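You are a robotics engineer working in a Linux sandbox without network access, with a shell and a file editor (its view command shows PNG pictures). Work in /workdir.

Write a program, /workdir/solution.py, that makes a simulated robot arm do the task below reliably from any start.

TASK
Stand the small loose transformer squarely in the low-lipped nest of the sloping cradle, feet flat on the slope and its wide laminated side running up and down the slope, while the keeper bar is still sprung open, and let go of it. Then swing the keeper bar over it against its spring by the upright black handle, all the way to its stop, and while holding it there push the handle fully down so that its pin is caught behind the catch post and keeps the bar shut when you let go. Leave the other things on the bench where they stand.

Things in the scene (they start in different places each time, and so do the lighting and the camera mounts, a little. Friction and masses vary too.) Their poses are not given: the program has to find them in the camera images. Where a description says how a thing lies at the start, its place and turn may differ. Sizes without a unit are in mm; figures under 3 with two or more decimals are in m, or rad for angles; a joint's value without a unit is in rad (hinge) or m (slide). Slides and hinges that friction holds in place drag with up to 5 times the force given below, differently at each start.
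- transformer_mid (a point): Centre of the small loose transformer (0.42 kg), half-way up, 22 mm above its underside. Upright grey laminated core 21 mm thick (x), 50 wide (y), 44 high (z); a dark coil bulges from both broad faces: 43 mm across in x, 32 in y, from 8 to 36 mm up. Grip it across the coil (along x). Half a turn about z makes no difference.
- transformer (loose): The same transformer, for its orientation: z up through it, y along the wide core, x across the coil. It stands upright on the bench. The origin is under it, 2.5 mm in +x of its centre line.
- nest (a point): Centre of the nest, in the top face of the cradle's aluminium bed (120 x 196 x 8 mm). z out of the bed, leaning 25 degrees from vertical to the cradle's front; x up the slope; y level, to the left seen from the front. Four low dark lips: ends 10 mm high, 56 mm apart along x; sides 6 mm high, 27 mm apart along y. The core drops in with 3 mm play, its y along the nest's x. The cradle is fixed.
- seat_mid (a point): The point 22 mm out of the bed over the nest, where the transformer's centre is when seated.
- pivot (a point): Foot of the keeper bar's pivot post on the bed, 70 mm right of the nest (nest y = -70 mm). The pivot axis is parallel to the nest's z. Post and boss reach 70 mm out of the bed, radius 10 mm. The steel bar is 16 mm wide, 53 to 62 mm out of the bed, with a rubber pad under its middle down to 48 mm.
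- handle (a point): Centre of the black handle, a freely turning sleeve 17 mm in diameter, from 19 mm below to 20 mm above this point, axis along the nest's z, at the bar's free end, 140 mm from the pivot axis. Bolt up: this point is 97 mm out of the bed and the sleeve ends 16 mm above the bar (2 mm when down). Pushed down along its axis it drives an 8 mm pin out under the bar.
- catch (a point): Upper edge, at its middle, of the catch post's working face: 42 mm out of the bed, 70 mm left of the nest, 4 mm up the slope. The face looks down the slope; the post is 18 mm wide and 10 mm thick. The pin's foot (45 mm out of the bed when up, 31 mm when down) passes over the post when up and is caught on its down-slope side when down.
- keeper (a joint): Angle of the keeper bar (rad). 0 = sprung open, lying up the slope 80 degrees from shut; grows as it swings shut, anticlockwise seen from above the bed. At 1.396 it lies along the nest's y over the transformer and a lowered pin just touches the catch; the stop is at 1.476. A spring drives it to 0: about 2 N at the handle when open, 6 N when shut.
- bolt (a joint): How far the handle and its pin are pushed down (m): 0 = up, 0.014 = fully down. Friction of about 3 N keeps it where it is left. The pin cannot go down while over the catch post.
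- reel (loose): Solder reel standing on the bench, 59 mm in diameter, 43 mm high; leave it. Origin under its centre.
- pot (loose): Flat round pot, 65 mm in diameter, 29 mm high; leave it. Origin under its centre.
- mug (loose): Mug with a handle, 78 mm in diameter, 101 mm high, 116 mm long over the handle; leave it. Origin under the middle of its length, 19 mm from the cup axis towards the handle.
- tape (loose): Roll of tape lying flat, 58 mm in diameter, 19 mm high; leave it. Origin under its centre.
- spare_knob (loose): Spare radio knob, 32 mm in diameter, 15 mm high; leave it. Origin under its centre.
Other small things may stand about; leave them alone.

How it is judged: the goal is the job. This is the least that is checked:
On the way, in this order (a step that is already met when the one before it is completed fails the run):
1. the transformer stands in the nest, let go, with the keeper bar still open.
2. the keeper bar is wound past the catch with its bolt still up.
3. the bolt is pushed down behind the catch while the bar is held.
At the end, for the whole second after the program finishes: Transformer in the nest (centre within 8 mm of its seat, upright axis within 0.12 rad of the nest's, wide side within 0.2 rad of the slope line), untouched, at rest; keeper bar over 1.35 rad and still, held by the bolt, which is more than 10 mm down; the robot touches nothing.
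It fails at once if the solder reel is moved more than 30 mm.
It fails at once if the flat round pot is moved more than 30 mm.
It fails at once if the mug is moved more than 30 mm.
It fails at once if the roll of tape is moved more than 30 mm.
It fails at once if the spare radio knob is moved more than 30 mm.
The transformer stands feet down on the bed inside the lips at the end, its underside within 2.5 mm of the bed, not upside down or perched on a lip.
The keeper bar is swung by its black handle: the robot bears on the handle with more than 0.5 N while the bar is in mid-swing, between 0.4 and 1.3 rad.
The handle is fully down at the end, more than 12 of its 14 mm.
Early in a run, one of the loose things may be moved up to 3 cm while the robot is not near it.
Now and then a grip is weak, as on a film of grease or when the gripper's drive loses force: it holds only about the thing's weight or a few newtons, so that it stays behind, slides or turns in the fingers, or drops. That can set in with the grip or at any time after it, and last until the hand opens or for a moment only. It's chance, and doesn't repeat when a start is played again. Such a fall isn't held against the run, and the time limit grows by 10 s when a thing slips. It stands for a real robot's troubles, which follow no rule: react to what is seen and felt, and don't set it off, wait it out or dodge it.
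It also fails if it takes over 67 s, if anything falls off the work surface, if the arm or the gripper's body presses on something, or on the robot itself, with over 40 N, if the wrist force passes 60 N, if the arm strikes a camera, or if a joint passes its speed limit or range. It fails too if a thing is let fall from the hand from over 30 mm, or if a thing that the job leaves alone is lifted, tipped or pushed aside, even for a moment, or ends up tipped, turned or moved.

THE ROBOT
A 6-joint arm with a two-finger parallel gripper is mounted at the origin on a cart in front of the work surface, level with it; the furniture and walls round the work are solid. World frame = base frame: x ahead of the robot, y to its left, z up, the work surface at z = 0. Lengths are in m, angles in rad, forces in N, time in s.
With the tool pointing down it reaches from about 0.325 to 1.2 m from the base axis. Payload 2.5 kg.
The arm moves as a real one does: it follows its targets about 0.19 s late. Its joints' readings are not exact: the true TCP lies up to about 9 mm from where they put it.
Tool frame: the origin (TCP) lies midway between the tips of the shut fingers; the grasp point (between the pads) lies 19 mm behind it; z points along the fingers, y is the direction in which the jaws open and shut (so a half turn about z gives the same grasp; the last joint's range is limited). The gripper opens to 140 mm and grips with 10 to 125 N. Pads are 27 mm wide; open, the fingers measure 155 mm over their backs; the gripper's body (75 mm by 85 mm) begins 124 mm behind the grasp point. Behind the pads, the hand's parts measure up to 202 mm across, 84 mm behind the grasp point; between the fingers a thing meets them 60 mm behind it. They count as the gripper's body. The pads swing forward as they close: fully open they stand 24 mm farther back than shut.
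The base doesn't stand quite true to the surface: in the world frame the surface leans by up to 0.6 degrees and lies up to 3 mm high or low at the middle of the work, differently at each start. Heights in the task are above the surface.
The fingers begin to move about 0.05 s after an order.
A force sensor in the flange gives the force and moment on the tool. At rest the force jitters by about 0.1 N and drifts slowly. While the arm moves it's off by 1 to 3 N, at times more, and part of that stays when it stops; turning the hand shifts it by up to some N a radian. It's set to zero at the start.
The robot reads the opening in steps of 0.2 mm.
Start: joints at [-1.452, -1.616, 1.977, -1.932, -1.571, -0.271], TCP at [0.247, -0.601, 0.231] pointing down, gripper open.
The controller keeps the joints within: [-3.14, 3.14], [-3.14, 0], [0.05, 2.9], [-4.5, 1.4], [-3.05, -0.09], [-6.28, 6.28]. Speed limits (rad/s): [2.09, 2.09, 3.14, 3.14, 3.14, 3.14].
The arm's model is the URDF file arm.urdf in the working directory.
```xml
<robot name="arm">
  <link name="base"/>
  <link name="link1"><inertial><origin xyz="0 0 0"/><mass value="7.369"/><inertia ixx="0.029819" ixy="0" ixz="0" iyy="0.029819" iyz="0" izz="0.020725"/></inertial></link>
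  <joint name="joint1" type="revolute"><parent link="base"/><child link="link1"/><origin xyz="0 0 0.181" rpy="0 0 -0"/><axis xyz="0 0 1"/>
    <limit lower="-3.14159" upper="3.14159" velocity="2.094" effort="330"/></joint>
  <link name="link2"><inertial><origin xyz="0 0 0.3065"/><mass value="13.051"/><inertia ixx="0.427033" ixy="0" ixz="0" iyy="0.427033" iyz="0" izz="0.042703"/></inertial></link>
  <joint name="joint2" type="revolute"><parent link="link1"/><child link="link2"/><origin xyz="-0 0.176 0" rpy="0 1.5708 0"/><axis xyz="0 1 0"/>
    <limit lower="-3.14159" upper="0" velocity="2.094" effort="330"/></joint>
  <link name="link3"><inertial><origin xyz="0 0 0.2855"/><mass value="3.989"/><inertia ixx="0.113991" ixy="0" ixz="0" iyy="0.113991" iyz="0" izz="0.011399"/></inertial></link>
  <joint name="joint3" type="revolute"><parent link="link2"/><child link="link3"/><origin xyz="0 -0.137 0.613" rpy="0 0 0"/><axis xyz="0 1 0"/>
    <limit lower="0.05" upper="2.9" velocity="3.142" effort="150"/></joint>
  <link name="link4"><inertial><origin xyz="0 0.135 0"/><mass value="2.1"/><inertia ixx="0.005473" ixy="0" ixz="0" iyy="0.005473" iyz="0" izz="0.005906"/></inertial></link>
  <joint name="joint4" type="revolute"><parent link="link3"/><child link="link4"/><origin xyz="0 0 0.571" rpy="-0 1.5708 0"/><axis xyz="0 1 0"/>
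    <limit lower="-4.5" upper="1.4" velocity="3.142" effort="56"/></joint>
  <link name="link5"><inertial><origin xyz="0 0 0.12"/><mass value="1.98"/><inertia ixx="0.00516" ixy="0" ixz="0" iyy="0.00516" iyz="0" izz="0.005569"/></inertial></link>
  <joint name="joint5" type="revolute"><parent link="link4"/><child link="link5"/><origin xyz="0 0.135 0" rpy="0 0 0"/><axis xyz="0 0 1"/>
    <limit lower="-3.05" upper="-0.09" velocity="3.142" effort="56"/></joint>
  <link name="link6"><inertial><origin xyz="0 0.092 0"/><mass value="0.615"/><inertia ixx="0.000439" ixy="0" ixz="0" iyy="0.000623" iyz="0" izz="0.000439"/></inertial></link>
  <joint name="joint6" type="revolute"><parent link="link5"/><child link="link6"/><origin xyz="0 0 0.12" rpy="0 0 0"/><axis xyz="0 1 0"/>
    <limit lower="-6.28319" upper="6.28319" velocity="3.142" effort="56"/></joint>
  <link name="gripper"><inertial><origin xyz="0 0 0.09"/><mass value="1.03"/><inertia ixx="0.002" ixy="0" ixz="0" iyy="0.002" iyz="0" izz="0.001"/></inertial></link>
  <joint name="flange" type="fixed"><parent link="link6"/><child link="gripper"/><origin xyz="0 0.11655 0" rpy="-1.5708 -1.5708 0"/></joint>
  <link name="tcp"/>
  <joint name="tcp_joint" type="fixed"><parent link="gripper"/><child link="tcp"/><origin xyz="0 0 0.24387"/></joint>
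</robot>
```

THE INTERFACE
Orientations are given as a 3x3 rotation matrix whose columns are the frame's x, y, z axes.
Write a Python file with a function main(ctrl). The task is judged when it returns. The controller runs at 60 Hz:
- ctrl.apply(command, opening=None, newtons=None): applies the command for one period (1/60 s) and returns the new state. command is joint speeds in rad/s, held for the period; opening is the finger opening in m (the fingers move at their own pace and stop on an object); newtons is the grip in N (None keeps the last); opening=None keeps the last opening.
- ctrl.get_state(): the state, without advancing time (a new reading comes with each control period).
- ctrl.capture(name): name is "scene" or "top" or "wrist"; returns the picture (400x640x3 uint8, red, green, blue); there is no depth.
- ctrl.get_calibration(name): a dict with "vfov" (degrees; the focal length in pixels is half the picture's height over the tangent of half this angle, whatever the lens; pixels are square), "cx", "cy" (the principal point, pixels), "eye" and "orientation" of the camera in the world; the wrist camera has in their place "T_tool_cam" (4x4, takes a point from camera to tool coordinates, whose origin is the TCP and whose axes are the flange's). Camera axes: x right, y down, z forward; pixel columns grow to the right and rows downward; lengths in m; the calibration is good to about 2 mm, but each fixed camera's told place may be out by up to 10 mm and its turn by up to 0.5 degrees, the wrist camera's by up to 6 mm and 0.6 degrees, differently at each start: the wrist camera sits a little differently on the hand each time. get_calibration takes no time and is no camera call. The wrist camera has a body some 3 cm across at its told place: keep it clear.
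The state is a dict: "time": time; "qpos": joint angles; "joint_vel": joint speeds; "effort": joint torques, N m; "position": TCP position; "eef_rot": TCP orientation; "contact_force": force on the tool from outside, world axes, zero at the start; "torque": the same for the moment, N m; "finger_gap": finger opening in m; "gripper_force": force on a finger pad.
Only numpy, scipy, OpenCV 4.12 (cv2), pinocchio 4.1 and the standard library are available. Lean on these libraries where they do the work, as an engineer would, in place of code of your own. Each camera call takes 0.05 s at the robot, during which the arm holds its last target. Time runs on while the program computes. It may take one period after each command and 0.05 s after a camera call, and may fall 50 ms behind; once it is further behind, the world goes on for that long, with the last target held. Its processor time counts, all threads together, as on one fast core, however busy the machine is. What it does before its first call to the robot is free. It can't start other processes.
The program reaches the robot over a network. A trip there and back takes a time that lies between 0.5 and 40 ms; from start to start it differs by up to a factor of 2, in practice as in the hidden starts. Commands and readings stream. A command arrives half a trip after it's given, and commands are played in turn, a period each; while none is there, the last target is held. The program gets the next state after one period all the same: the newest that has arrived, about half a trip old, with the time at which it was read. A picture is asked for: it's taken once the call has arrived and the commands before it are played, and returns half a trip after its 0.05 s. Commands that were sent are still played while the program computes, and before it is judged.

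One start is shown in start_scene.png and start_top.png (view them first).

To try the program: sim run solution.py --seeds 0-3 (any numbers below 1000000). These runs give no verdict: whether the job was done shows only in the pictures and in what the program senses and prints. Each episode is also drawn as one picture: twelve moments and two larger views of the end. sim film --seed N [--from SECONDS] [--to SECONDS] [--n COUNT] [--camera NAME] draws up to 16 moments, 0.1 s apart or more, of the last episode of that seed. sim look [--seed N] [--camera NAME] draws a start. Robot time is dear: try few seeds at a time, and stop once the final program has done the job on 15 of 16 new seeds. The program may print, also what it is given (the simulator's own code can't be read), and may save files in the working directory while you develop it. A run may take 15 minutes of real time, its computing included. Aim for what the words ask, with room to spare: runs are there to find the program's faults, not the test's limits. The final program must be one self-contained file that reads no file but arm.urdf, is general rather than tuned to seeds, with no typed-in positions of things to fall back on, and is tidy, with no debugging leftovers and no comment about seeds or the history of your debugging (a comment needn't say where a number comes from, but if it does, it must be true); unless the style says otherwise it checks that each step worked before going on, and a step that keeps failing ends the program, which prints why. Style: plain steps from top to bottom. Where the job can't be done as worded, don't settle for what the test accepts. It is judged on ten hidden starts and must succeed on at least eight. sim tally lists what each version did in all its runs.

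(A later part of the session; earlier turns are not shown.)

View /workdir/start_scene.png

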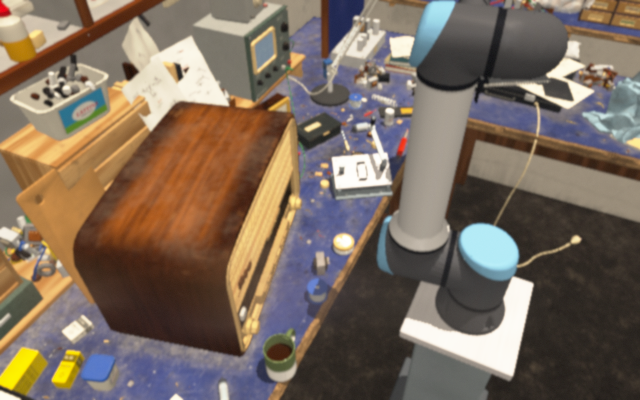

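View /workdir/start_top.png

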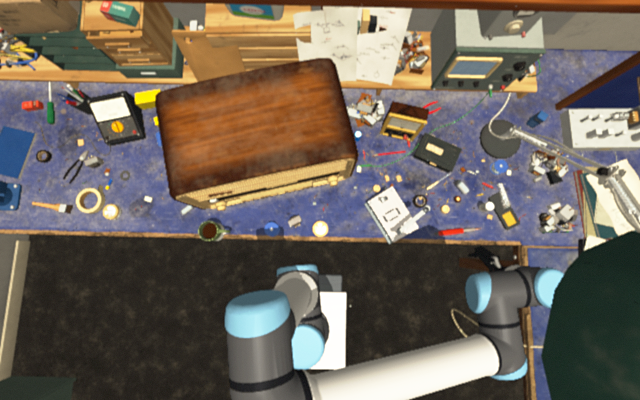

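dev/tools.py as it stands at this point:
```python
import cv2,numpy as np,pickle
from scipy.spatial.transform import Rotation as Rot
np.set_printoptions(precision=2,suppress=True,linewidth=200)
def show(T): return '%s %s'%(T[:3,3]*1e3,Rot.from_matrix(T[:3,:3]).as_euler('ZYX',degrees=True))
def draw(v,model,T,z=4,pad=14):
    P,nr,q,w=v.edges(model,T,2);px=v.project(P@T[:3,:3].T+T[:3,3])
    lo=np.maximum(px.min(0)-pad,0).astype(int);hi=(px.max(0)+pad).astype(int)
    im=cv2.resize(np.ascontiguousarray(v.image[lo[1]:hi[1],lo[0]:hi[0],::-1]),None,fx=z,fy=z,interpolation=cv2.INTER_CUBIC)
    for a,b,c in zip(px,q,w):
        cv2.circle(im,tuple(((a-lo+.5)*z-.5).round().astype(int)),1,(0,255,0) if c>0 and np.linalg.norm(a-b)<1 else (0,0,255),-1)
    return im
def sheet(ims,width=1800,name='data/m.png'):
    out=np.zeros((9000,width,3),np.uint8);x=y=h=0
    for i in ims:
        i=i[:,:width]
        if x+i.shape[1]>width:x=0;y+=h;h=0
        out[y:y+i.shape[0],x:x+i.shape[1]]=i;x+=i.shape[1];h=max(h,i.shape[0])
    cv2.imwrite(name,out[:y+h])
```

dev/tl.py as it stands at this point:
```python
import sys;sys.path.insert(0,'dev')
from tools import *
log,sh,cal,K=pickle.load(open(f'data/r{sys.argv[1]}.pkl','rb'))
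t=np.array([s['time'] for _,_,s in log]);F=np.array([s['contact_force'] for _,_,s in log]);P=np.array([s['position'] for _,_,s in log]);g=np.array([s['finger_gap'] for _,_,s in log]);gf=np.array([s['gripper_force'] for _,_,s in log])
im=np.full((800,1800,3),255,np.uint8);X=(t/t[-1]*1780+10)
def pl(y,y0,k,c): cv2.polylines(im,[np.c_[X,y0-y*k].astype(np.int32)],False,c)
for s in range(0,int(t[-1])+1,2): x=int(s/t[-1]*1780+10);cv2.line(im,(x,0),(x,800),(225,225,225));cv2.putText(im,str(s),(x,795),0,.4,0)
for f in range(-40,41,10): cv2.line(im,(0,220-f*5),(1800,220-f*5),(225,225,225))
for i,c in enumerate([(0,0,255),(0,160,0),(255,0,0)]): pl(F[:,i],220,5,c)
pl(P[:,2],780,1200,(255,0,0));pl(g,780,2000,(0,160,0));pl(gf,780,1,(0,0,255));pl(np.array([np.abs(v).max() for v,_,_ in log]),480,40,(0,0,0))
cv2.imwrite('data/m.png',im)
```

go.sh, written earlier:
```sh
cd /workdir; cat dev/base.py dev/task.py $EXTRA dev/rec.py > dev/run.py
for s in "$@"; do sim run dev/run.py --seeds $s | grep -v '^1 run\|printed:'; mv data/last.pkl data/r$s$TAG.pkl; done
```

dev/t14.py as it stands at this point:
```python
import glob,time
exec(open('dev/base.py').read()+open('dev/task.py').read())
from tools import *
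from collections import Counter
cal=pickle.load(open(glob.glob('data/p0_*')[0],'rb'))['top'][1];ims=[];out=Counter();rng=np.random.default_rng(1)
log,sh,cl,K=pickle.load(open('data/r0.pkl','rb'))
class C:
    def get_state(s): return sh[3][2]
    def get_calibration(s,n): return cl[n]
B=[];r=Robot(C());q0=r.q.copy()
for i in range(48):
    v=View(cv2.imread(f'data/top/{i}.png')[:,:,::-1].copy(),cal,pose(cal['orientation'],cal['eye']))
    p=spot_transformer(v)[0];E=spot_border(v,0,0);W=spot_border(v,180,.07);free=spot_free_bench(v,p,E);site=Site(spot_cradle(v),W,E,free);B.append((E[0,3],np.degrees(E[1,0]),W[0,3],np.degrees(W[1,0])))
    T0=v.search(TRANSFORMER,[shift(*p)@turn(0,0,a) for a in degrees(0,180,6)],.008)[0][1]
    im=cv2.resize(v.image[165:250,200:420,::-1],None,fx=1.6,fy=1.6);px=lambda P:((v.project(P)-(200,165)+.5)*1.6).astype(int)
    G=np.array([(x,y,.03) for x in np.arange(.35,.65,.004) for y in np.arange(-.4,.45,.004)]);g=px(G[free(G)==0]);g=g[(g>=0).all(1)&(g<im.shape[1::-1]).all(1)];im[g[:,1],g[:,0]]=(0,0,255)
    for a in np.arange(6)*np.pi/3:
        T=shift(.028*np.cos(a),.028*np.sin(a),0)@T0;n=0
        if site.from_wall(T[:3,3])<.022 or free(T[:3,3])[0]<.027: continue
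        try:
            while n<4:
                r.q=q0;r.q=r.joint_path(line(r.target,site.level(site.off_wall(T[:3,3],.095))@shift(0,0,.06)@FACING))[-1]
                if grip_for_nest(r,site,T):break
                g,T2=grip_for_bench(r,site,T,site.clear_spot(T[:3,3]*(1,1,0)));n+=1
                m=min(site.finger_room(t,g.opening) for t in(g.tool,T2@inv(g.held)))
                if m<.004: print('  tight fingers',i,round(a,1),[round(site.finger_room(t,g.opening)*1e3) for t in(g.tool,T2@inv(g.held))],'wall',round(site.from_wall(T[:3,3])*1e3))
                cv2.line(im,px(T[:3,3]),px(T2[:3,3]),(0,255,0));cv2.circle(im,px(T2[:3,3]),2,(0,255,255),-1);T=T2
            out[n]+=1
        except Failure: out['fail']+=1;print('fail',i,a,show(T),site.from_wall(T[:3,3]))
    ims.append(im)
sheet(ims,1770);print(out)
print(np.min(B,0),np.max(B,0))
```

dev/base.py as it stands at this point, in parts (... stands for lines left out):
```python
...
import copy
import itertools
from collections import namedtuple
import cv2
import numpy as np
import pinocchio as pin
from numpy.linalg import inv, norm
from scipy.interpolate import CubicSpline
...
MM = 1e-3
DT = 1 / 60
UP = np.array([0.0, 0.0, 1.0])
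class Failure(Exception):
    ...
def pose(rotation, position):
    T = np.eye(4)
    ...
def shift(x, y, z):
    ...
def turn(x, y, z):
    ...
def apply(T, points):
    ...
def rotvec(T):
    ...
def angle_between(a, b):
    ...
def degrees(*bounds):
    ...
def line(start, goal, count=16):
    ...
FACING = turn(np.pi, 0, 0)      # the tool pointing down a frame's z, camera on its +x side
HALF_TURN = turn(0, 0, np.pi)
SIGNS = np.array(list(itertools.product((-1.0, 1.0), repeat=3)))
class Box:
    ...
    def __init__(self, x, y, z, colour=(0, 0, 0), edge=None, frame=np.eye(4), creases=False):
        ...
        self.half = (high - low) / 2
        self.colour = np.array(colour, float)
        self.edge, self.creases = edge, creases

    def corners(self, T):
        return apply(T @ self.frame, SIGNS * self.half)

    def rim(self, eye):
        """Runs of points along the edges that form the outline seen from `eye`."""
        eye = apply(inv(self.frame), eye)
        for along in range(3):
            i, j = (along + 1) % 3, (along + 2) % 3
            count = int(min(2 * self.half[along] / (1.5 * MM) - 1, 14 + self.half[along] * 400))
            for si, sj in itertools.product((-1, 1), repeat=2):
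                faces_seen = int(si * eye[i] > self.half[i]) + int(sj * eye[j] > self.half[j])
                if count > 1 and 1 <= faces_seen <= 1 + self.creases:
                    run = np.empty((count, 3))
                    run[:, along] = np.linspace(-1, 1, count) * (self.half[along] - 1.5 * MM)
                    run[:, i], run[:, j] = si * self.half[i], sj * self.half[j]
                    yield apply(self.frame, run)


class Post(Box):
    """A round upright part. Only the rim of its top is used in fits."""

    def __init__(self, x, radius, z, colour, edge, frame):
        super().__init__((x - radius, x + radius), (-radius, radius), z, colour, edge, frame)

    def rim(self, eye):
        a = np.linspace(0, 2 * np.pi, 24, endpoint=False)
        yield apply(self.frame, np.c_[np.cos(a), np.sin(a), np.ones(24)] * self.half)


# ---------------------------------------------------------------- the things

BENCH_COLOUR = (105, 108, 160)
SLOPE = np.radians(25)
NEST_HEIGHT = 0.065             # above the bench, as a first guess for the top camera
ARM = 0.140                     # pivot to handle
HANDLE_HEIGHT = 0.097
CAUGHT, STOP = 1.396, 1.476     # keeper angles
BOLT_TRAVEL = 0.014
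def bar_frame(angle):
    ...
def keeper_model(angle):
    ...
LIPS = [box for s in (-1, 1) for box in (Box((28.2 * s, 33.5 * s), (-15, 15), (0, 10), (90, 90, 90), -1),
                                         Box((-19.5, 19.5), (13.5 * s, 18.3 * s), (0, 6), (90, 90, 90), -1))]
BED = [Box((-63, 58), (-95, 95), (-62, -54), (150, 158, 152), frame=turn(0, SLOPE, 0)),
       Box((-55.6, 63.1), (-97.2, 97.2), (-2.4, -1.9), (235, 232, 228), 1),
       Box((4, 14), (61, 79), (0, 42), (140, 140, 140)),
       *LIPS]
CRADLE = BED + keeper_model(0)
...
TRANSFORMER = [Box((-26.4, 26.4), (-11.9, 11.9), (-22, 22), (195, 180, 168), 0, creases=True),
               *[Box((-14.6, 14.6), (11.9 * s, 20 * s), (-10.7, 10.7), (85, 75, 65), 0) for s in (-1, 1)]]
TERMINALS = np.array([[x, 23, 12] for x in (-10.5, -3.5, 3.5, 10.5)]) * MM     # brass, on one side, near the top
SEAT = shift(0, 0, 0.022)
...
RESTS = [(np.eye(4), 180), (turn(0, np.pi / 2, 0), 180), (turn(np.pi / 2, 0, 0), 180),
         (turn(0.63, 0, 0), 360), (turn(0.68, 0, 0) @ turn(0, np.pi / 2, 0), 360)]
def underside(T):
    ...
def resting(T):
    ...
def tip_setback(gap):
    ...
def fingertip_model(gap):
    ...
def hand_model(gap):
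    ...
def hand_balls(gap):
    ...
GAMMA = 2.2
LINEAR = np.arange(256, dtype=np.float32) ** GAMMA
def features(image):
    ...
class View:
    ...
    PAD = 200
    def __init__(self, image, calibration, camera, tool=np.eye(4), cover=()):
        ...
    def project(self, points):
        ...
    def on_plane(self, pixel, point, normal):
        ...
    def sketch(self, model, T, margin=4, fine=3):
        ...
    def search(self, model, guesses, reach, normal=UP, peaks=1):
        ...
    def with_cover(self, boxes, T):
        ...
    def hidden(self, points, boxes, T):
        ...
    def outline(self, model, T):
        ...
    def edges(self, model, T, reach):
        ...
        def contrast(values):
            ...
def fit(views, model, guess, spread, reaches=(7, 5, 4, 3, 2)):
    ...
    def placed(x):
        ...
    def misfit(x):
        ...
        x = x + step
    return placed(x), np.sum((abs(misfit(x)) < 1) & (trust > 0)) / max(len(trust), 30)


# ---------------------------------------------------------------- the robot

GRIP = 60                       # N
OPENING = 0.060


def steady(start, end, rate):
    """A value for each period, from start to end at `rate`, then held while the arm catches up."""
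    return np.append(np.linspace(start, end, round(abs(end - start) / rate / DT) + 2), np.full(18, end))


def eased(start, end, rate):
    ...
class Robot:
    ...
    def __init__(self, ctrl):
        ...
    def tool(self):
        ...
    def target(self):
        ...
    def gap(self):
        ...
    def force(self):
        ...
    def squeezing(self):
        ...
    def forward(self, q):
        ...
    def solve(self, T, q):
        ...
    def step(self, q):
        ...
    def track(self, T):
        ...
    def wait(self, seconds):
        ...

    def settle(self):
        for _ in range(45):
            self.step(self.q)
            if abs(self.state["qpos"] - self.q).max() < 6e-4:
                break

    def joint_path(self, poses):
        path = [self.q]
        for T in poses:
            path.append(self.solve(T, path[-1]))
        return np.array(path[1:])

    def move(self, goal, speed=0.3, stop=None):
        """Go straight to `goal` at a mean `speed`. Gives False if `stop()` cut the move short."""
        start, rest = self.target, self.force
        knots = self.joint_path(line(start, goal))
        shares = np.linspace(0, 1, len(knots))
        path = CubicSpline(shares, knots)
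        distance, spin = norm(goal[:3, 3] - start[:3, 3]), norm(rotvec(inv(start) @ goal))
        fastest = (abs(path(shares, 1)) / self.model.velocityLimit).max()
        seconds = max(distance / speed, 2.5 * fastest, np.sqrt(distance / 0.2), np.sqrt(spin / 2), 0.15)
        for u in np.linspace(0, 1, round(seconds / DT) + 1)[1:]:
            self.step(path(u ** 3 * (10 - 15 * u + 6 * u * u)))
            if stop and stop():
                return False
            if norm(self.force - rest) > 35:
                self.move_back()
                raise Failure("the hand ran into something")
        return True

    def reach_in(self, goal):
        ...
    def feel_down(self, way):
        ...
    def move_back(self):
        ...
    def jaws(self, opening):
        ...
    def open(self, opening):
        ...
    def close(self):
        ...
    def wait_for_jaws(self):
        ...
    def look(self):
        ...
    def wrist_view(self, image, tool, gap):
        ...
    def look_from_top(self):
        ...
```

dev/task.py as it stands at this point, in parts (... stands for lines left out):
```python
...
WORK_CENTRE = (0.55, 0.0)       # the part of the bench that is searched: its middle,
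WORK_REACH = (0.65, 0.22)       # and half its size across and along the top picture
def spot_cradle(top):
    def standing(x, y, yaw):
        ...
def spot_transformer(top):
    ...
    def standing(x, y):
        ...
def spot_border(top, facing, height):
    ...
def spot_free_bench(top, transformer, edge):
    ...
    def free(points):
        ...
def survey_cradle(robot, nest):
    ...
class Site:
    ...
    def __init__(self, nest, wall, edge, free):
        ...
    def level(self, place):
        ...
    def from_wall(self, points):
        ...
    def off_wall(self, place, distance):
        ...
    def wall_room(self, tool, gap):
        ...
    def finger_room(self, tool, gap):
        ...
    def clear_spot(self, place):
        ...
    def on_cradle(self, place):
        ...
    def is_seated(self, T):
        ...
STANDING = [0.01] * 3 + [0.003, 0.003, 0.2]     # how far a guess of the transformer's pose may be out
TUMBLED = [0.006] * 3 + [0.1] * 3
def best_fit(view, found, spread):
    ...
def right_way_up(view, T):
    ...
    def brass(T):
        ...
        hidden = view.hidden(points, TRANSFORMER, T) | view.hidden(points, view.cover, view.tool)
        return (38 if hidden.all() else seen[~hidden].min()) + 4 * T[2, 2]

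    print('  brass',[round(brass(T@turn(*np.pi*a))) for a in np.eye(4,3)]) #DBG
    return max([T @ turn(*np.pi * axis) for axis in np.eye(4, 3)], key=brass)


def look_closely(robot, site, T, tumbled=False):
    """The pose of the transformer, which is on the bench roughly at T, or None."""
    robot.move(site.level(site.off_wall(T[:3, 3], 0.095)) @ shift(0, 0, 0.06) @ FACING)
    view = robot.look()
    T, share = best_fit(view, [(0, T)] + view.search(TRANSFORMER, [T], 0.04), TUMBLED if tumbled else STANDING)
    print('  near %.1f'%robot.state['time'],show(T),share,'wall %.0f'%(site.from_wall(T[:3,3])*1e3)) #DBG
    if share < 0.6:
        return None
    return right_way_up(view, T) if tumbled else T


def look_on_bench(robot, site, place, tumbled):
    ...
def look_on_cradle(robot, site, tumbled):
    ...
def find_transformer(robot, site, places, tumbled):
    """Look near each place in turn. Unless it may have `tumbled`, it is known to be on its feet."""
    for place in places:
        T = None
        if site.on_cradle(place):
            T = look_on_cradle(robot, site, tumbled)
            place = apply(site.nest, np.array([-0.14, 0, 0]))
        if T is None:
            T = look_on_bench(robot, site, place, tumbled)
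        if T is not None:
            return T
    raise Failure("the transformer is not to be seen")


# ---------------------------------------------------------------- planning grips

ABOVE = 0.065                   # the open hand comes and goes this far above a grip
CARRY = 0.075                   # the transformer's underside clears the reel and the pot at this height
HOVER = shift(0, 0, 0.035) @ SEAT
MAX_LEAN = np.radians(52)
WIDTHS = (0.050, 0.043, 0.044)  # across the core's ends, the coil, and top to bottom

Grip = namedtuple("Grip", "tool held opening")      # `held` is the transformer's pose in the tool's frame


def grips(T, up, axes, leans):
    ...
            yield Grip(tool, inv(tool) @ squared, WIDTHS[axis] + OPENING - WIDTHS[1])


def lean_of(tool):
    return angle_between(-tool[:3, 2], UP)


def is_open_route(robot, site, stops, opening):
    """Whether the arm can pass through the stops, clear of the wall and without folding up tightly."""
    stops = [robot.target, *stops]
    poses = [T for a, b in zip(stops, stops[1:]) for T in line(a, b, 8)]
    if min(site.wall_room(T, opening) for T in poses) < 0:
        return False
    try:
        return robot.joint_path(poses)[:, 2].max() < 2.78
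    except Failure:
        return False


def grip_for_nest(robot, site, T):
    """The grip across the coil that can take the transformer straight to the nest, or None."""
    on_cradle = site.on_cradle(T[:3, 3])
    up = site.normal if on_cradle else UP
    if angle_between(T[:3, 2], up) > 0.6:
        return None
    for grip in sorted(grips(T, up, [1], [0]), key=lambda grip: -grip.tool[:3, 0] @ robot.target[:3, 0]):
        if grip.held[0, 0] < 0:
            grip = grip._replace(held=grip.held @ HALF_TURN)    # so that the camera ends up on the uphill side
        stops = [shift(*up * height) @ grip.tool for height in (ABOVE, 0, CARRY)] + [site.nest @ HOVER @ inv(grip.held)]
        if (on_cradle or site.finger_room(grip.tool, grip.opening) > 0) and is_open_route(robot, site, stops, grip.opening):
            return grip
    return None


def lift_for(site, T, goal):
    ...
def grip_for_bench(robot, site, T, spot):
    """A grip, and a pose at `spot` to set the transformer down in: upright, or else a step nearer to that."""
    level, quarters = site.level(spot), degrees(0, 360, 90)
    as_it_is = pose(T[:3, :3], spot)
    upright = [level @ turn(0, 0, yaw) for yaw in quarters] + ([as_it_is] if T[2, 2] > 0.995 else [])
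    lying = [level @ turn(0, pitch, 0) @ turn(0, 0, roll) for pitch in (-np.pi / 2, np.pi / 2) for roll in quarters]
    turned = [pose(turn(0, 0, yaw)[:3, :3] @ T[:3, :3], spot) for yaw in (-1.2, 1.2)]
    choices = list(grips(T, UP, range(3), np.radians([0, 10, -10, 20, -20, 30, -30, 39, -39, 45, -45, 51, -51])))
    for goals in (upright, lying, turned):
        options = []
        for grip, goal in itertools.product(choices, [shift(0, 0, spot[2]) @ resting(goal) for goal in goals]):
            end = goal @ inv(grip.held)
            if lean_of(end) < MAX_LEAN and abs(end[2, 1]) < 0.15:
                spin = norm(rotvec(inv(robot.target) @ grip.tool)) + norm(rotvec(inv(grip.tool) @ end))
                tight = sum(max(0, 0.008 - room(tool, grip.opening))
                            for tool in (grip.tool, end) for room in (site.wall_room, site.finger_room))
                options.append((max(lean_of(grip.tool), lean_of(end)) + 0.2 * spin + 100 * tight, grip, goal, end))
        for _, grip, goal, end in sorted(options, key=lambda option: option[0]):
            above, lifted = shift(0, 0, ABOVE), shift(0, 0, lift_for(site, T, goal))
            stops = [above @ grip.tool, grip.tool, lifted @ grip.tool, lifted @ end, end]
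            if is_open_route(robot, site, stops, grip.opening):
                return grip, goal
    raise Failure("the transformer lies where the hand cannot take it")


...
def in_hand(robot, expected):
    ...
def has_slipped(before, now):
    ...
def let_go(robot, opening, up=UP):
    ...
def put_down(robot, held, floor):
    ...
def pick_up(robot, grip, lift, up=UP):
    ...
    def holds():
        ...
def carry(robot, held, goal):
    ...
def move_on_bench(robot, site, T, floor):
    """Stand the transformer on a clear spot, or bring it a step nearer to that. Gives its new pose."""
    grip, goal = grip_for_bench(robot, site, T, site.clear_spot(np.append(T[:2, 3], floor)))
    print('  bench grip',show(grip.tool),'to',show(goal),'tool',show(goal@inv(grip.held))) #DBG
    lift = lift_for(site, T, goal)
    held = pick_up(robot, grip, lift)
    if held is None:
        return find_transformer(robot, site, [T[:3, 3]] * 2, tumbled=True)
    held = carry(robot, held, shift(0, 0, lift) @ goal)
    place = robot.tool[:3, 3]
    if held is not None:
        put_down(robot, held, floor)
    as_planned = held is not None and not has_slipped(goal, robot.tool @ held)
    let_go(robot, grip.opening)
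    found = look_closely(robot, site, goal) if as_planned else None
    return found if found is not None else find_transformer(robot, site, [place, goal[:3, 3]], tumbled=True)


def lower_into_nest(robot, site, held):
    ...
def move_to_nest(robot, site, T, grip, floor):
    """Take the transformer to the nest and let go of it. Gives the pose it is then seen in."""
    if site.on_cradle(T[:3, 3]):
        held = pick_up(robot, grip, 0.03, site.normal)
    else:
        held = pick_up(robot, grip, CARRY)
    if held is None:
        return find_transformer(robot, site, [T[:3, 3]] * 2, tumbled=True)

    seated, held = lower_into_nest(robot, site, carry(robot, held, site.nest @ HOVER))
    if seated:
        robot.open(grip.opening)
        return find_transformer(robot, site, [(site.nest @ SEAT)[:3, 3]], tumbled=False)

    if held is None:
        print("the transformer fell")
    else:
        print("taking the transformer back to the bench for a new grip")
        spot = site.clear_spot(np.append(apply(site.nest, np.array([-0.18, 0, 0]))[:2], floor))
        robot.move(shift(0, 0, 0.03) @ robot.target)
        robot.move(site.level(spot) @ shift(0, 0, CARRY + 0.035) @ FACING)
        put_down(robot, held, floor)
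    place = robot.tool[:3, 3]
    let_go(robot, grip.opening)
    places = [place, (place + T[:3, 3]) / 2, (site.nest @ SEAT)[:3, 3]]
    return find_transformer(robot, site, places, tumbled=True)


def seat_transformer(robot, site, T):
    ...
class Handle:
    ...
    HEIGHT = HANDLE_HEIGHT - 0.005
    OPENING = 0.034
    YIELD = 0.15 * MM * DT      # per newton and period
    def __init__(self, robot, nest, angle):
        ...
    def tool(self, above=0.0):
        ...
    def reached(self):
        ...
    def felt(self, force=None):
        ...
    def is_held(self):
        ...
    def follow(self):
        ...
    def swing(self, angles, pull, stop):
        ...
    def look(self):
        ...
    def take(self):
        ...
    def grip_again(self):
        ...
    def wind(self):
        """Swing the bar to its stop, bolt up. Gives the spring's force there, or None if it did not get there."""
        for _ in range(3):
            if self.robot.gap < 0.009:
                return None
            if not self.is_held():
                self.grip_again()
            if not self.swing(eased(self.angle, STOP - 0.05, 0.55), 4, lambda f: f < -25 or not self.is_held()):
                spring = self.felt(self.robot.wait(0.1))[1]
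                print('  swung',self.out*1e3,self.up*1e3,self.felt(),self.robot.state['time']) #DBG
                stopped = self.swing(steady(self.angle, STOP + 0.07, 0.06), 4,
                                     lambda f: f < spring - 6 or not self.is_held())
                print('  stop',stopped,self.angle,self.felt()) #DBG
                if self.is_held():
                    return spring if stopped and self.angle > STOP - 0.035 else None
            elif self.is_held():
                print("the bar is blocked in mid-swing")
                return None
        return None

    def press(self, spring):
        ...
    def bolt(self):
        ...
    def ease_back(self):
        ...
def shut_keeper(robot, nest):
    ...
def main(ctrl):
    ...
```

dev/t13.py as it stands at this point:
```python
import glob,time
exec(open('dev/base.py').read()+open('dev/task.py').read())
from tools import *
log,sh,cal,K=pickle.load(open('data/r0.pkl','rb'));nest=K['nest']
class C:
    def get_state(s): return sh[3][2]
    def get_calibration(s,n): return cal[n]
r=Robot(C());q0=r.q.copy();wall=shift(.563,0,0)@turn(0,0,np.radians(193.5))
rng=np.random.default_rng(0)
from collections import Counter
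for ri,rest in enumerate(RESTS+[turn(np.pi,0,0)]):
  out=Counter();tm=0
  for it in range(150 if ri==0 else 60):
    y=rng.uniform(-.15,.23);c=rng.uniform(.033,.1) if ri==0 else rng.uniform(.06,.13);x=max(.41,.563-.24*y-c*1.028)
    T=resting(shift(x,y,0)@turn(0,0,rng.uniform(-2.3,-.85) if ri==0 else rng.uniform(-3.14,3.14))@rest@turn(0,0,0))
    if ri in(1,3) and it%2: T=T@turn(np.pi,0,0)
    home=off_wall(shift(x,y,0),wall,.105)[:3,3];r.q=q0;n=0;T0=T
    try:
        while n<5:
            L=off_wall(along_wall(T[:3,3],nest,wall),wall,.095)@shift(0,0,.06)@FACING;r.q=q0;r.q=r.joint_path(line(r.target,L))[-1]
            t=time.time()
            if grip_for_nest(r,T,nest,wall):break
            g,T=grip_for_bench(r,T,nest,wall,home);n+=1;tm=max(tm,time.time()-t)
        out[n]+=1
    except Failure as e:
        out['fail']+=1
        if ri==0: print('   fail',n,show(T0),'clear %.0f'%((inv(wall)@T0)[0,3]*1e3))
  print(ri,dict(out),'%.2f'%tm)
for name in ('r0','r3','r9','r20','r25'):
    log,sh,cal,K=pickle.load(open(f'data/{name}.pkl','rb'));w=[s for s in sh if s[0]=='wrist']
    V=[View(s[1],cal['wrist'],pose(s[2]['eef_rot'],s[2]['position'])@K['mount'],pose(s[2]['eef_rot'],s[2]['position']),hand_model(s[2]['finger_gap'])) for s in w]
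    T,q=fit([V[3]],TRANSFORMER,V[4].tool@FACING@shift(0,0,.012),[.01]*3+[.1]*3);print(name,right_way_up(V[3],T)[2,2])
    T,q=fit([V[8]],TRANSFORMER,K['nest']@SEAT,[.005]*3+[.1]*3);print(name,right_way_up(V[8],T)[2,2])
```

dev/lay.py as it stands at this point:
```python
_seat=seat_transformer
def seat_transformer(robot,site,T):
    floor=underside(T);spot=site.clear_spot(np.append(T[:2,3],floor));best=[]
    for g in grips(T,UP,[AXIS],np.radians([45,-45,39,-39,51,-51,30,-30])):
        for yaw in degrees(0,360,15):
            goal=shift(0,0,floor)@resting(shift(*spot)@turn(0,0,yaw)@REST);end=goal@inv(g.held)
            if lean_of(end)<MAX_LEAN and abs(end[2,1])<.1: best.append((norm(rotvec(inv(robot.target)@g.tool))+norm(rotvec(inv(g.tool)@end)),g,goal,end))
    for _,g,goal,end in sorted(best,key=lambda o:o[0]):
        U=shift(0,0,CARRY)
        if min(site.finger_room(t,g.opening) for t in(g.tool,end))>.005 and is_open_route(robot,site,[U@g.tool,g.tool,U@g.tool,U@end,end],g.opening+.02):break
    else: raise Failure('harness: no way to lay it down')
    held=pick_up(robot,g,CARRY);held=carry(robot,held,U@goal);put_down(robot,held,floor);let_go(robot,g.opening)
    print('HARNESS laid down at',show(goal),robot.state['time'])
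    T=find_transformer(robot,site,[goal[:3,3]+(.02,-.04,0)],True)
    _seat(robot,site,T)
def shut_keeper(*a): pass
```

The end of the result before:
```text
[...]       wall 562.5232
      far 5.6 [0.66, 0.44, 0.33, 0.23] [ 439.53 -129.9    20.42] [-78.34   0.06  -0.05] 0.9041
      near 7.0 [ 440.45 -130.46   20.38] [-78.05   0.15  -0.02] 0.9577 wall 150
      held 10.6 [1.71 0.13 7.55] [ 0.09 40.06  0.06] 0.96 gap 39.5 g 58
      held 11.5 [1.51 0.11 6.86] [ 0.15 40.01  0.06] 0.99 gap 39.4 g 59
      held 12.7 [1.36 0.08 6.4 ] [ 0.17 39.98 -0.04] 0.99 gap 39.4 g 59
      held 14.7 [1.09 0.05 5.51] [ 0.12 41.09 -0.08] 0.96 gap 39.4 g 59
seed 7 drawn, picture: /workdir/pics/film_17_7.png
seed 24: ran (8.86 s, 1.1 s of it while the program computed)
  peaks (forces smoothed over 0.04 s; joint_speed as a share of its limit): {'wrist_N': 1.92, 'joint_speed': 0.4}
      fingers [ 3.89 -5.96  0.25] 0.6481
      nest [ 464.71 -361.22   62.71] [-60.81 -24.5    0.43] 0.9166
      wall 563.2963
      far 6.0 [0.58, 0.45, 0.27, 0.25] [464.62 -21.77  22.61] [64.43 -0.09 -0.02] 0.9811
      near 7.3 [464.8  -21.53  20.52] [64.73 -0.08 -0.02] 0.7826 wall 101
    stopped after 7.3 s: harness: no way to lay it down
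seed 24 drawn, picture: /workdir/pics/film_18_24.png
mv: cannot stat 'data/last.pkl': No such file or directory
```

```bash
cd /workdir; python - <<'E'
s=open('dev/base.py').read()
def rep(a,b):
    global s
    assert s.count(a)==1,(s.count(a),a)
    s=s.replace(a,b)
rep('''    def rim(self, eye):
        """Runs''','''    def distance(self, points):
        return norm(np.maximum(abs(apply(inv(self.frame), points)) - self.half, 0), axis=-1)

    def rim(self, eye):
        """Runs''')
rep('''    def joint_path(''','''    def balls(self, q, gap):
        """Centres and radii of balls round the hand and the arm's three wrist joints."""
        hand = hand_balls(gap)
        centres = apply(self.forward(q).homogeneous, hand[:, :3])
        wrist = [self.data.oMi[joint].translation.copy() for joint in (4, 5, 6)]
        return np.vstack([centres, wrist]), np.append(hand[:, 3], [0.075, 0.075, 0.06])

    def joint_path(''')
open('dev/base.py','w').write(s)
s=open('dev/task.py').read()
a=s.index("def is_open_route(");b=s.index("def grip_for_nest(")
s=s[:a]+'''def is_open_route(robot, site, stops, opening):
    """Whether the arm can pass through the stops without meeting anything or folding up tightly."""
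    stops = [robot.target, *stops]
    poses = [T for a, b in zip(stops, stops[1:]) for T in line(a, b, 8)]
    if min(site.wall_room(T, opening) for T in poses) < 0:
        return False
    try:
        path = robot.joint_path(poses)
    except Failure:
        return False
    centres, radii = map(np.concatenate, zip(*[robot.balls(q, opening) for q in path]))
    from_cradle = np.min([box.distance(apply(inv(site.nest), centres)) for box in CRADLE], axis=0)
    over_clutter = (radii > 0.0245) & (centres[:, 2] - radii < MUG_HEIGHT) & (site.free(centres) < 0.03)
    room = np.minimum(from_cradle, site.from_wall(centres)) - radii
    return path[:, 2].max() < 2.78 and room.min() > 0 and not over_clutter.any()


'''+s[b:]
rep("MAX_LEAN =","MUG_HEIGHT = 0.101              # the tallest loose thing\nMAX_LEAN =")
open('dev/task.py','w').write(s)
E
cat > dev/t13.py <<'E'
import glob,time
exec(open('dev/base.py').read()+open('dev/task.py').read())
from tools import *
from collections import Counter
log,sh,cl,K=pickle.load(open('data/r0.pkl','rb'));cal=cl['top']
class C:
    def get_state(s): return sh[3][2]
    def get_calibration(s,n): return cl[n]
r=Robot(C());q0=r.q.copy();rng=np.random.default_rng(0);sites=[]
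for name in ('r0','r3','r9','r20','r25','r32','r47','r24a'):
    l,s2,c2,K=pickle.load(open(f'data/{name}.pkl','rb'));v=View(s2[0][1],c2['top'],pose(c2['top']['orientation'],c2['top']['eye']))
    E=spot_border(v,0,0);sites.append(Site(K['nest'],spot_border(v,180,.07),E,spot_free_bench(v,spot_transformer(v)[0],E)));print(E[0,3].round(3),end=' ')
for ri,rest in enumerate([x for x,_ in RESTS]+[turn(np.pi,0,0)]):
  out=Counter();tm=0
  while sum(out.values())<80:
    site=sites[rng.integers(8)];p=np.array([rng.uniform(.41,.53),rng.uniform(-.2,.23),0])
    if site.free(p)[0]<.035 or site.from_wall(p)<.035: continue
    T=resting(shift(*p)@turn(0,0,rng.uniform(-3.14,3.14))@rest);n=0
    try:
        while n<5:
            r.q=q0;r.q=r.joint_path(line(r.target,site.level(site.off_wall(T[:3,3],.095))@shift(0,0,.06)@FACING))[-1];t=time.time()
            if grip_for_nest(r,site,T):break
            g,T=grip_for_bench(r,site,T,site.clear_spot(T[:3,3]*(1,1,0)));n+=1;tm=max(tm,time.time()-t)
        out[n]+=1
    except Failure as e: out['fail']+=1
  print(ri,dict(out),'%.2f'%tm)
E
python dev/t13.py; python dev/t14.py
```

```text
0.384 0.378 0.39 0.374 0.368 0.378 0.386 0.368 0 {0: 45, 1: 35} 0.10
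1 {1: 29, 2: 46, 5: 5} 0.15
2 {2: 54, 1: 16, 5: 10} 0.14
3 {1: 65, 2: 5, 'fail': 9, 5: 1} 0.12
4 {2: 53, 5: 12, 3: 7, 'fail': 6, 4: 2} 0.15
5 {2: 54, 3: 16, 5: 8, 4: 2} 0.19
  tight fingers 39 0.0 [3, 12] wall 44
  tight fingers 47 3.1 [3, 8] wall 75
Counter({0: 239, 1: 47})
[  0.37  -2.     0.56 -15.79] [  0.41   1.     0.61 -11.91]
```

```bash
cd /workdir; python - <<'E'
s=open('dev/task.py').read()
a="    lying = [level @ turn(0, pitch, 0) @ turn(0, 0, roll) for pitch in (-np.pi / 2, np.pi / 2) for roll in quarters]\n"
assert a in s
s=s.replace(a,"    lying = [level @ turn(0, -np.pi / 2, 0) @ turn(0, 0, roll) for roll in quarters]    # top away from the cradle\n")
open('dev/task.py','w').write(s)
s=open('dev/lay.py').read()
s=s.replace("g.opening+.02","g.opening+.004").replace("    floor=underside(T);","""    floor=underside(T)
    if AXIS==0:
        spot=site.clear_spot(np.append(T[:2,3],floor));T=T
    """)
open('dev/lay.py','w').write(s)
E
python dev/t13.py; EXTRA="dev/l1.py dev/lay.py" TAG=a bash dev/go.sh 19
```

```text
0.384 0.378 0.39 0.374 0.368 0.378 0.386 0.368 0 {0: 45, 1: 35} 0.09
1 {1: 29, 2: 41, 5: 7, 3: 3} 0.17
2 {2: 53, 1: 16, 5: 9, 3: 2} 0.19
3 {1: 65, 2: 5, 'fail': 9, 5: 1} 0.12
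4 {2: 44, 5: 12, 'fail': 8, 3: 8, 4: 8} 0.14
5 {2: 49, 3: 16, 5: 12, 4: 3} 0.13
seed 19: ran (60.02 s, 2.56 s of it while the program computed)
  peaks (forces smoothed over 0.04 s; joint_speed as a share of its limit): {'wrist_N': 30.03, 'joint_speed': 0.68}
    /workdir/dev/run.py:1210: UserWarning: Gimbal lock detected. Setting third angle to zero since it is not possible to uniquely determine all angles.
      seat_transformer(robot, site, transformer)
      fingers [-2.06 -4.23 -1.19] 0.5833
      nest [ 495.34 -338.55   63.69] [-71.75 -24.55   0.33] 0.8895
      wall 560.2626
      far 5.9 [0.64, 0.43, 0.28, 0.26] [476.35  46.46  19.58] [93.72 -0.   -0.12] 0.9197
      near 7.2 [476.49  47.22  19.2 ] [93.92 -0.01 -0.13] 0.9595 wall 70
      held 11.6 [-3.39 -0.04  7.08] [-179.95   44.53    0.29] 0.91 gap 39.4 g 58
      held 12.4 [-3.41 -0.07  6.66] [-179.9    44.35    0.46] 0.90 gap 39.2 g 59
      held 13.6 [-3.51 -0.06  6.36] [-179.93   44.36    0.45] 0.93 gap 39.2 g 59
      held 15.8 [-3.25 -0.02  7.32] [-179.95   45.26    0.47] 0.93 gap 39.2 g 59
    HARNESS laid down at [452.49  43.22  23.57] [105.  90.   0.] 19.6
      far 21.2 [0.69, 0.63, 0.51, 0.47] [451.4   42.89  29.  ] [110.51  89.25   5.65] 0.9291
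      near 23.4 [450.46  44.66  24.7 ] [166.94  87.97  62.78] 0.8729 wall 96
      brass [-24, -32, -14, 52]
      bench grip [451.8   39.37  19.24] [-75.82 -45.   180.  ] to [450.46  40.66  19.58] [104.   0.   0.] tool [449.17  45.86  14.04] [ -76.     44.07 -180.  ]
      held 27.1 [0.89 0.02 6.83] [179.6   46.1   -0.09] 0.92 gap 41.5 g 12
    the grip did not hold
      far 30.9 [0.71, 0.56, 0.48, 0.47] [450.11  42.82  29.74] [ 60.74  88.97 136.77] 0.9
      near 33.0 [450.82  44.2   25.56] [ 87.19  89.   163.45] 0.8818 wall 95
      brass [50, -14, -29, -25]
      bench grip [452.12  38.9   20.1 ] [-76.27 -45.   180.  ] to [450.82  40.2   19.58] [104.   0.   0.] tool [449.52  45.4   14.04] [-76.    44.04 180.  ]
      held 36.7 [ 0.17 -0.02  6.67] [179.69  46.11  -0.22] 0.92 gap 39.4 g 58
      held 37.5 [0.06 0.03 6.53] [179.52  45.99  -0.35] 0.92 gap 39.2 g 59
      held 38.7 [-0.01  0.06  6.43] [179.43  46.    -0.45] 0.93 gap 39.2 g 59
      held 40.8 [-0.19  0.16  5.24] [179.12  45.17  -0.7 ] 0.88 gap 39.2 g 59
      near 45.6 [450.24  37.69  19.99] [103.53   0.01  -0.03] 0.9436 wall 98
      held 48.6 [-0.86 -0.07 11.58] [-0.09 -0.02 -0.11] 0.97 gap 39.9 g 58
      held 49.4 [-0.72 -0.   11.46] [-0.11 -0.23 -0.11] 0.97 gap 39.5 g 59
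      held 50.6 [-0.73 -0.03 11.45] [-0.17 -0.13 -0.19] 0.99 gap 39.5 g 59
      held 52.6 [-0.9  -0.03 11.42] [-0.08  0.21 -0.17] 0.95 gap 39.5 g 59
      nest again [-0.34  0.07 -0.3 ] [ 0.09  0.   -0.  ] 0.9507
      held 57.1 [-1.78 -0.04 10.33] [-0.01  1.5  -0.11] 0.90 gap 39.5 g 60
      at touch [-1.62 -0.12  0.02] [0.1  1.35 0.05]
      on cradle [-0.46 -0.94  1.98] [ 0.55 -0.83 -0.89] 0.7945
    done after 58.6 s
seed 19 drawn, picture: /workdir/pics/film_19_19.png
```

```bash
cd /workdir; python - <<'E'
s=open('dev/base.py').read()
def rep(a,b):
    global s
    assert s.count(a)==1,(s.count(a),a)
    s=s.replace(a,b)
rep("""            self.step(path(u ** 3 * (10 - 15 * u + 6 * u * u)))
""","""            share, rate = u ** 3 * (10 - 15 * u + 6 * u * u), 30 * (u * (1 - u)) ** 2 / seconds
            self.step(path(share) + LEAD * rate * path(share, 1))
""")
rep("OPENING = 0.060\n","OPENING = 0.060\nLEAD = 0.095                    # s; targets run this far ahead, to cancel the smooth part of the arm's lag\n")
rep("np.sqrt(distance / 0.2), np.sqrt(spin / 2), 0.15)","np.sqrt(distance / 0.17), np.sqrt(spin / 2), 0.2)")
rep("2.5 * fastest","2.6 * fastest")
rep("""        for _ in range(45):
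            self.step(self.q)
            if abs(self.state["qpos"] - self.q).max() < 6e-4:
                break""","""        for _ in range(30):
            self.step(self.q)
            if abs(self.state["qpos"] - self.q).max() < 1e-3 and abs(self.state["joint_vel"]).max() < 0.008:
                break""")
open('dev/base.py','w').write(s)
s=open('dev/task.py').read()
rep("""    T, share = best_fit(view, [(0, T)] + view.search(TRANSFORMER, [T], 0.04), TUMBLED if tumbled else STANDING)
""","""    spread = TUMBLED if tumbled or T[2, 2] < 0.999 else STANDING
    T, share = best_fit(view, [(0, T)] + view.search(TRANSFORMER, [T], 0.04), spread)
""")
rep("def look_closely(robot, site, T, tumbled=False):","def look_closely(robot, site, T, tumbled, least=0.6):")
rep("""    if share < 0.6:
        return None
    return right_way_up(view, T) if tumbled else T
""","""    if share < least:
        return None
    return right_way_up(view, T) if tumbled else T
""")
rep("""    raise Failure("the transformer is not to be seen")
""","""    raise Failure("the transformer is not to be seen")


def find_again(robot, site, T):
    \"\"\"Find the transformer after a failed grip. Most likely it is still at T.\"\"\"
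    found = None if site.on_cradle(T[:3, 3]) else look_closely(robot, site, T, tumbled=True, least=0.8)
    return found if found is not None else find_transformer(robot, site, [T[:3, 3]] * 2, tumbled=True)
""")
s=s.replace("        return find_transformer(robot, site, [T[:3, 3]] * 2, tumbled=True)\n","        return find_again(robot, site, T)\n")
rep("look_closely(robot, site, goal) if","look_closely(robot, site, goal, tumbled=False) if")
rep("STOP - 0.05, 0.55)","STOP - 0.04, 0.6)")
open('dev/task.py','w').write(s)
s=open('dev/lay.py').read()
s=s.replace("        spot=site.clear_spot(np.append(T[:2,3],floor));T=T\n","""        g=grip_for_nest(robot,site,T);spot=site.clear_spot(np.append(T[:2,3],floor));U=shift(0,0,CARRY)
        goal=site.level(spot)@turn(0,0,-np.pi/2)@SEAT;held=pick_up(robot,g,CARRY);held=carry(robot,held,U@goal);put_down(robot,held,floor);let_go(robot,g.opening);T=look_closely(robot,site,goal,False)
""").replace("_seat=seat","import warnings;warnings.simplefilter('ignore')\n_seat=seat")
open('dev/lay.py','w').write(s)
E
cat > dev/greasy.py <<'E'
_press=Handle.press;_n=[0]
class Fake:
    def __init__(s,c): s.c=c;s.on=True
    def __getattr__(s,k): return getattr(s.c,k)
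    def apply(s,v,**k):
        if k.get('opening',0)>.02: s.on=False
        if not s.on: return s.c.apply(v,**k)
        st=dict(s.c.apply(v,opening=.0185));st['finger_gap']=.0143;st['gripper_force']=59;return st
def press(self,spring):
    _n[0]+=1
    if _n[0]==1: print('HARNESS loose pads');self.robot.ctrl=Fake(self.robot.ctrl)
    return _press(self,spring)
Handle.press=press
E
EXTRA="dev/l2.py dev/lay.py" TAG=a bash dev/go.sh 24; EXTRA=dev/greasy.py TAG=g bash dev/go.sh 8; python dev/tl.py 8g
```

View /workdir/data/m.png

```text
seed 24: ran (56.89 s, 2.23 s of it while the program computed)
  peaks (forces smoothed over 0.04 s; joint_speed as a share of its limit): {'wrist_N': 28.88, 'joint_speed': 0.71}
      fingers [ 3.88 -5.96  0.18] 0.6296
      nest [ 464.74 -361.25   62.68] [-60.81 -24.51   0.45] 0.9202
      wall 563.3200
      far 5.4 [0.58, 0.46, 0.27, 0.25] [464.59 -21.81  22.51] [64.37 -0.08 -0.02] 0.9811
      near 6.6 [464.8  -21.54  20.4 ] [64.75 -0.08 -0.02] 0.7874 wall 101
      held 9.6 [-0.44 -0.21 12.53] [-0.08  0.   -0.13] 0.96 gap 39.9 g 58
      held 10.3 [-0.49 -0.11 12.11] [-0.08 -0.02 -0.16] 0.97 gap 39.7 g 59
      held 11.2 [-0.66 -0.12 11.79] [-0.07  0.11 -0.19] 0.97 gap 39.7 g 59
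      held 12.4 [-0.55 -0.1  12.02] [-0.07 -0.02 -0.16] 0.98 gap 39.7 g 59
      near 17.8 [465.19 -22.64  21.38] [-166.06   -0.     -0.01] 0.8564 wall 101
      held 21.0 [ 1.61 -0.24  6.83] [-89.73   0.04 -38.46] 0.73 gap 47.6 g 58
      held 21.9 [ 1.69 -0.2   7.12] [-89.69   0.04 -38.41] 0.73 gap 47.5 g 60
      held 22.9 [ 1.7  -0.2   7.34] [-89.7    0.01 -38.57] 0.77 gap 47.5 g 60
      held 24.6 [ 1.25 -0.28  5.82] [-89.64   0.   -40.03] 0.65 gap 47.5 g 60
    HARNESS laid down at [465.19 -22.64  18.36] [-165.    0.  -90.] 28.2
      far 29.4 [0.71, 0.71, 0.5, 0.48] [464.96 -27.27  26.19] [15.21  1.03 91.76] 0.8202
      near 31.4 [464.68 -26.27  22.07] [14.93  1.07 91.  ] 0.7977 wall 102
      brass [38, 24, 38, 51]
      bench grip [463.27 -21.    16.62] [-75.07  45.   180.  ] to [464.68 -26.27  23.62] [14.  0.  0.] tool [466.02 -31.65  18.26] [-76. -46. 180.]
      held 34.5 [-1.89 -0.13  3.1 ] [89.97 -0.   48.38] 0.77 gap 47.3 g 58
      held 35.1 [-1.45 -0.14  3.94] [89.92  0.02 48.15] 0.78 gap 47.3 g 60
      held 36.0 [-0.39 -0.37  5.87] [89.97  0.03 47.24] 0.75 gap 47.3 g 60
      held 37.9 [-1.01 -0.17  5.13] [89.93  0.04 46.27] 0.81 gap 47.1 g 60
      near 43.0 [464.66 -25.32  20.65] [13.88  0.02  0.02] 0.8512 wall 102
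      held 46.7 [ 0.53  0.02 11.5 ] [0.16 0.13 0.3 ] 0.91 gap 39.9 g 57
      held 47.3 [ 0.69 -0.02 11.61] [ 0.2  -0.05  0.62] 0.91 gap 39.5 g 59
      held 48.3 [ 0.51 -0.03 11.26] [ 0.14 -0.02  0.63] 0.94 gap 39.5 g 59
      held 49.9 [ 0.41  0.01 11.04] [0.12 0.42 0.61] 0.89 gap 39.5 g 59
      nest again [ 0.02  0.08 -0.29] [-0.16 -0.   -0.02] 0.9540
      held 54.2 [ 0.23 -0.04 11.11] [0.1  0.93 0.56] 0.81 gap 39.7 g 60
      at touch [-0.72 -0.07  0.77] [-0.03  0.55 -0.06]
      on cradle [ 0.35 -0.82  3.76] [-0.14 -1.46 -1.66] 0.8298
    done after 55.5 s
seed 24 drawn, picture: /workdir/pics/film_20_24.png
seed 8: ran (44.83 s, 0.9 s of it while the program computed)
  peaks (forces smoothed over 0.04 s; joint_speed as a share of its limit): {'wrist_N': 32.67, 'joint_speed': 0.71}
      fingers [-2.67 -2.79 -2.8 ] 0.6388
      nest [ 464.45 -325.79   63.59] [-54.47 -24.6   -0.34] 0.9410
      wall 564.5459
      far 5.7 [0.68, 0.5, 0.32, 0.23] [438.28 199.34  20.77] [76.68  0.03 -0.01] 0.9788
      near 6.9 [439.27 199.74  19.91] [76.59  0.1   0.06] 0.9622 wall 73
      held 9.9 [-0.73 -0.04 11.82] [-0.16 -0.34 -0.41] 0.97 gap 39.7 g 58
      held 10.5 [-0.75  0.01 11.71] [-0.2  -0.4  -0.62] 0.98 gap 39.5 g 59
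      held 11.5 [-0.8  -0.01 11.64] [-0.18 -0.38 -0.75] 0.99 gap 39.5 g 59
      held 13.6 [-1.07 -0.02 10.97] [-0.16 -0.17 -0.77] 0.96 gap 39.5 g 59
      nest again [ 0.59  0.49 -0.23] [-0.01 -0.   -0.04] 0.9653
      held 17.7 [-1.61 -0.02  9.85] [-0.16  0.42 -0.8 ] 0.96 gap 39.5 g 60
      at touch [-1.13 -0.01  0.52] [ 0.02  0.64 -0.04]
      on cradle [-0.29 -0.41  4.02] [-0.08 -1.3   0.05] 0.8655
      keeper look 0.0 [0.61 2.5  2.23] [-0.29  0.06  0.17] 0.87 bar 0.72
      swung -2.7899 0.1880 [-13.87  -5.3   -7.35] 27.3417
      stop True 1.4955 [ -6.54 -12.03 -12.39]
    HARNESS loose pads
    the grip on the handle is weak: gripping again
      swung -4.5937 -3.3832 [-4.28 -4.97  1.28] 35.2917
      stop True 1.4948 [ -5.43 -10.95 -10.45]
      pressed -17.9198 ((1.4930), (-0.0179)) [-5.63 -6.19 30.18] 39.9583
      caught 1.4036 -17.5809 [-4.73  7.03 17.04] 41.9583
      keeper look 1.396 [-2.44 -3.12 -2.08] [ 0.26  0.13 -0.01] 0.64 bar 0.68
    done after 43.4 s
seed 8 drawn, picture: /workdir/pics/film_21_8.png
```

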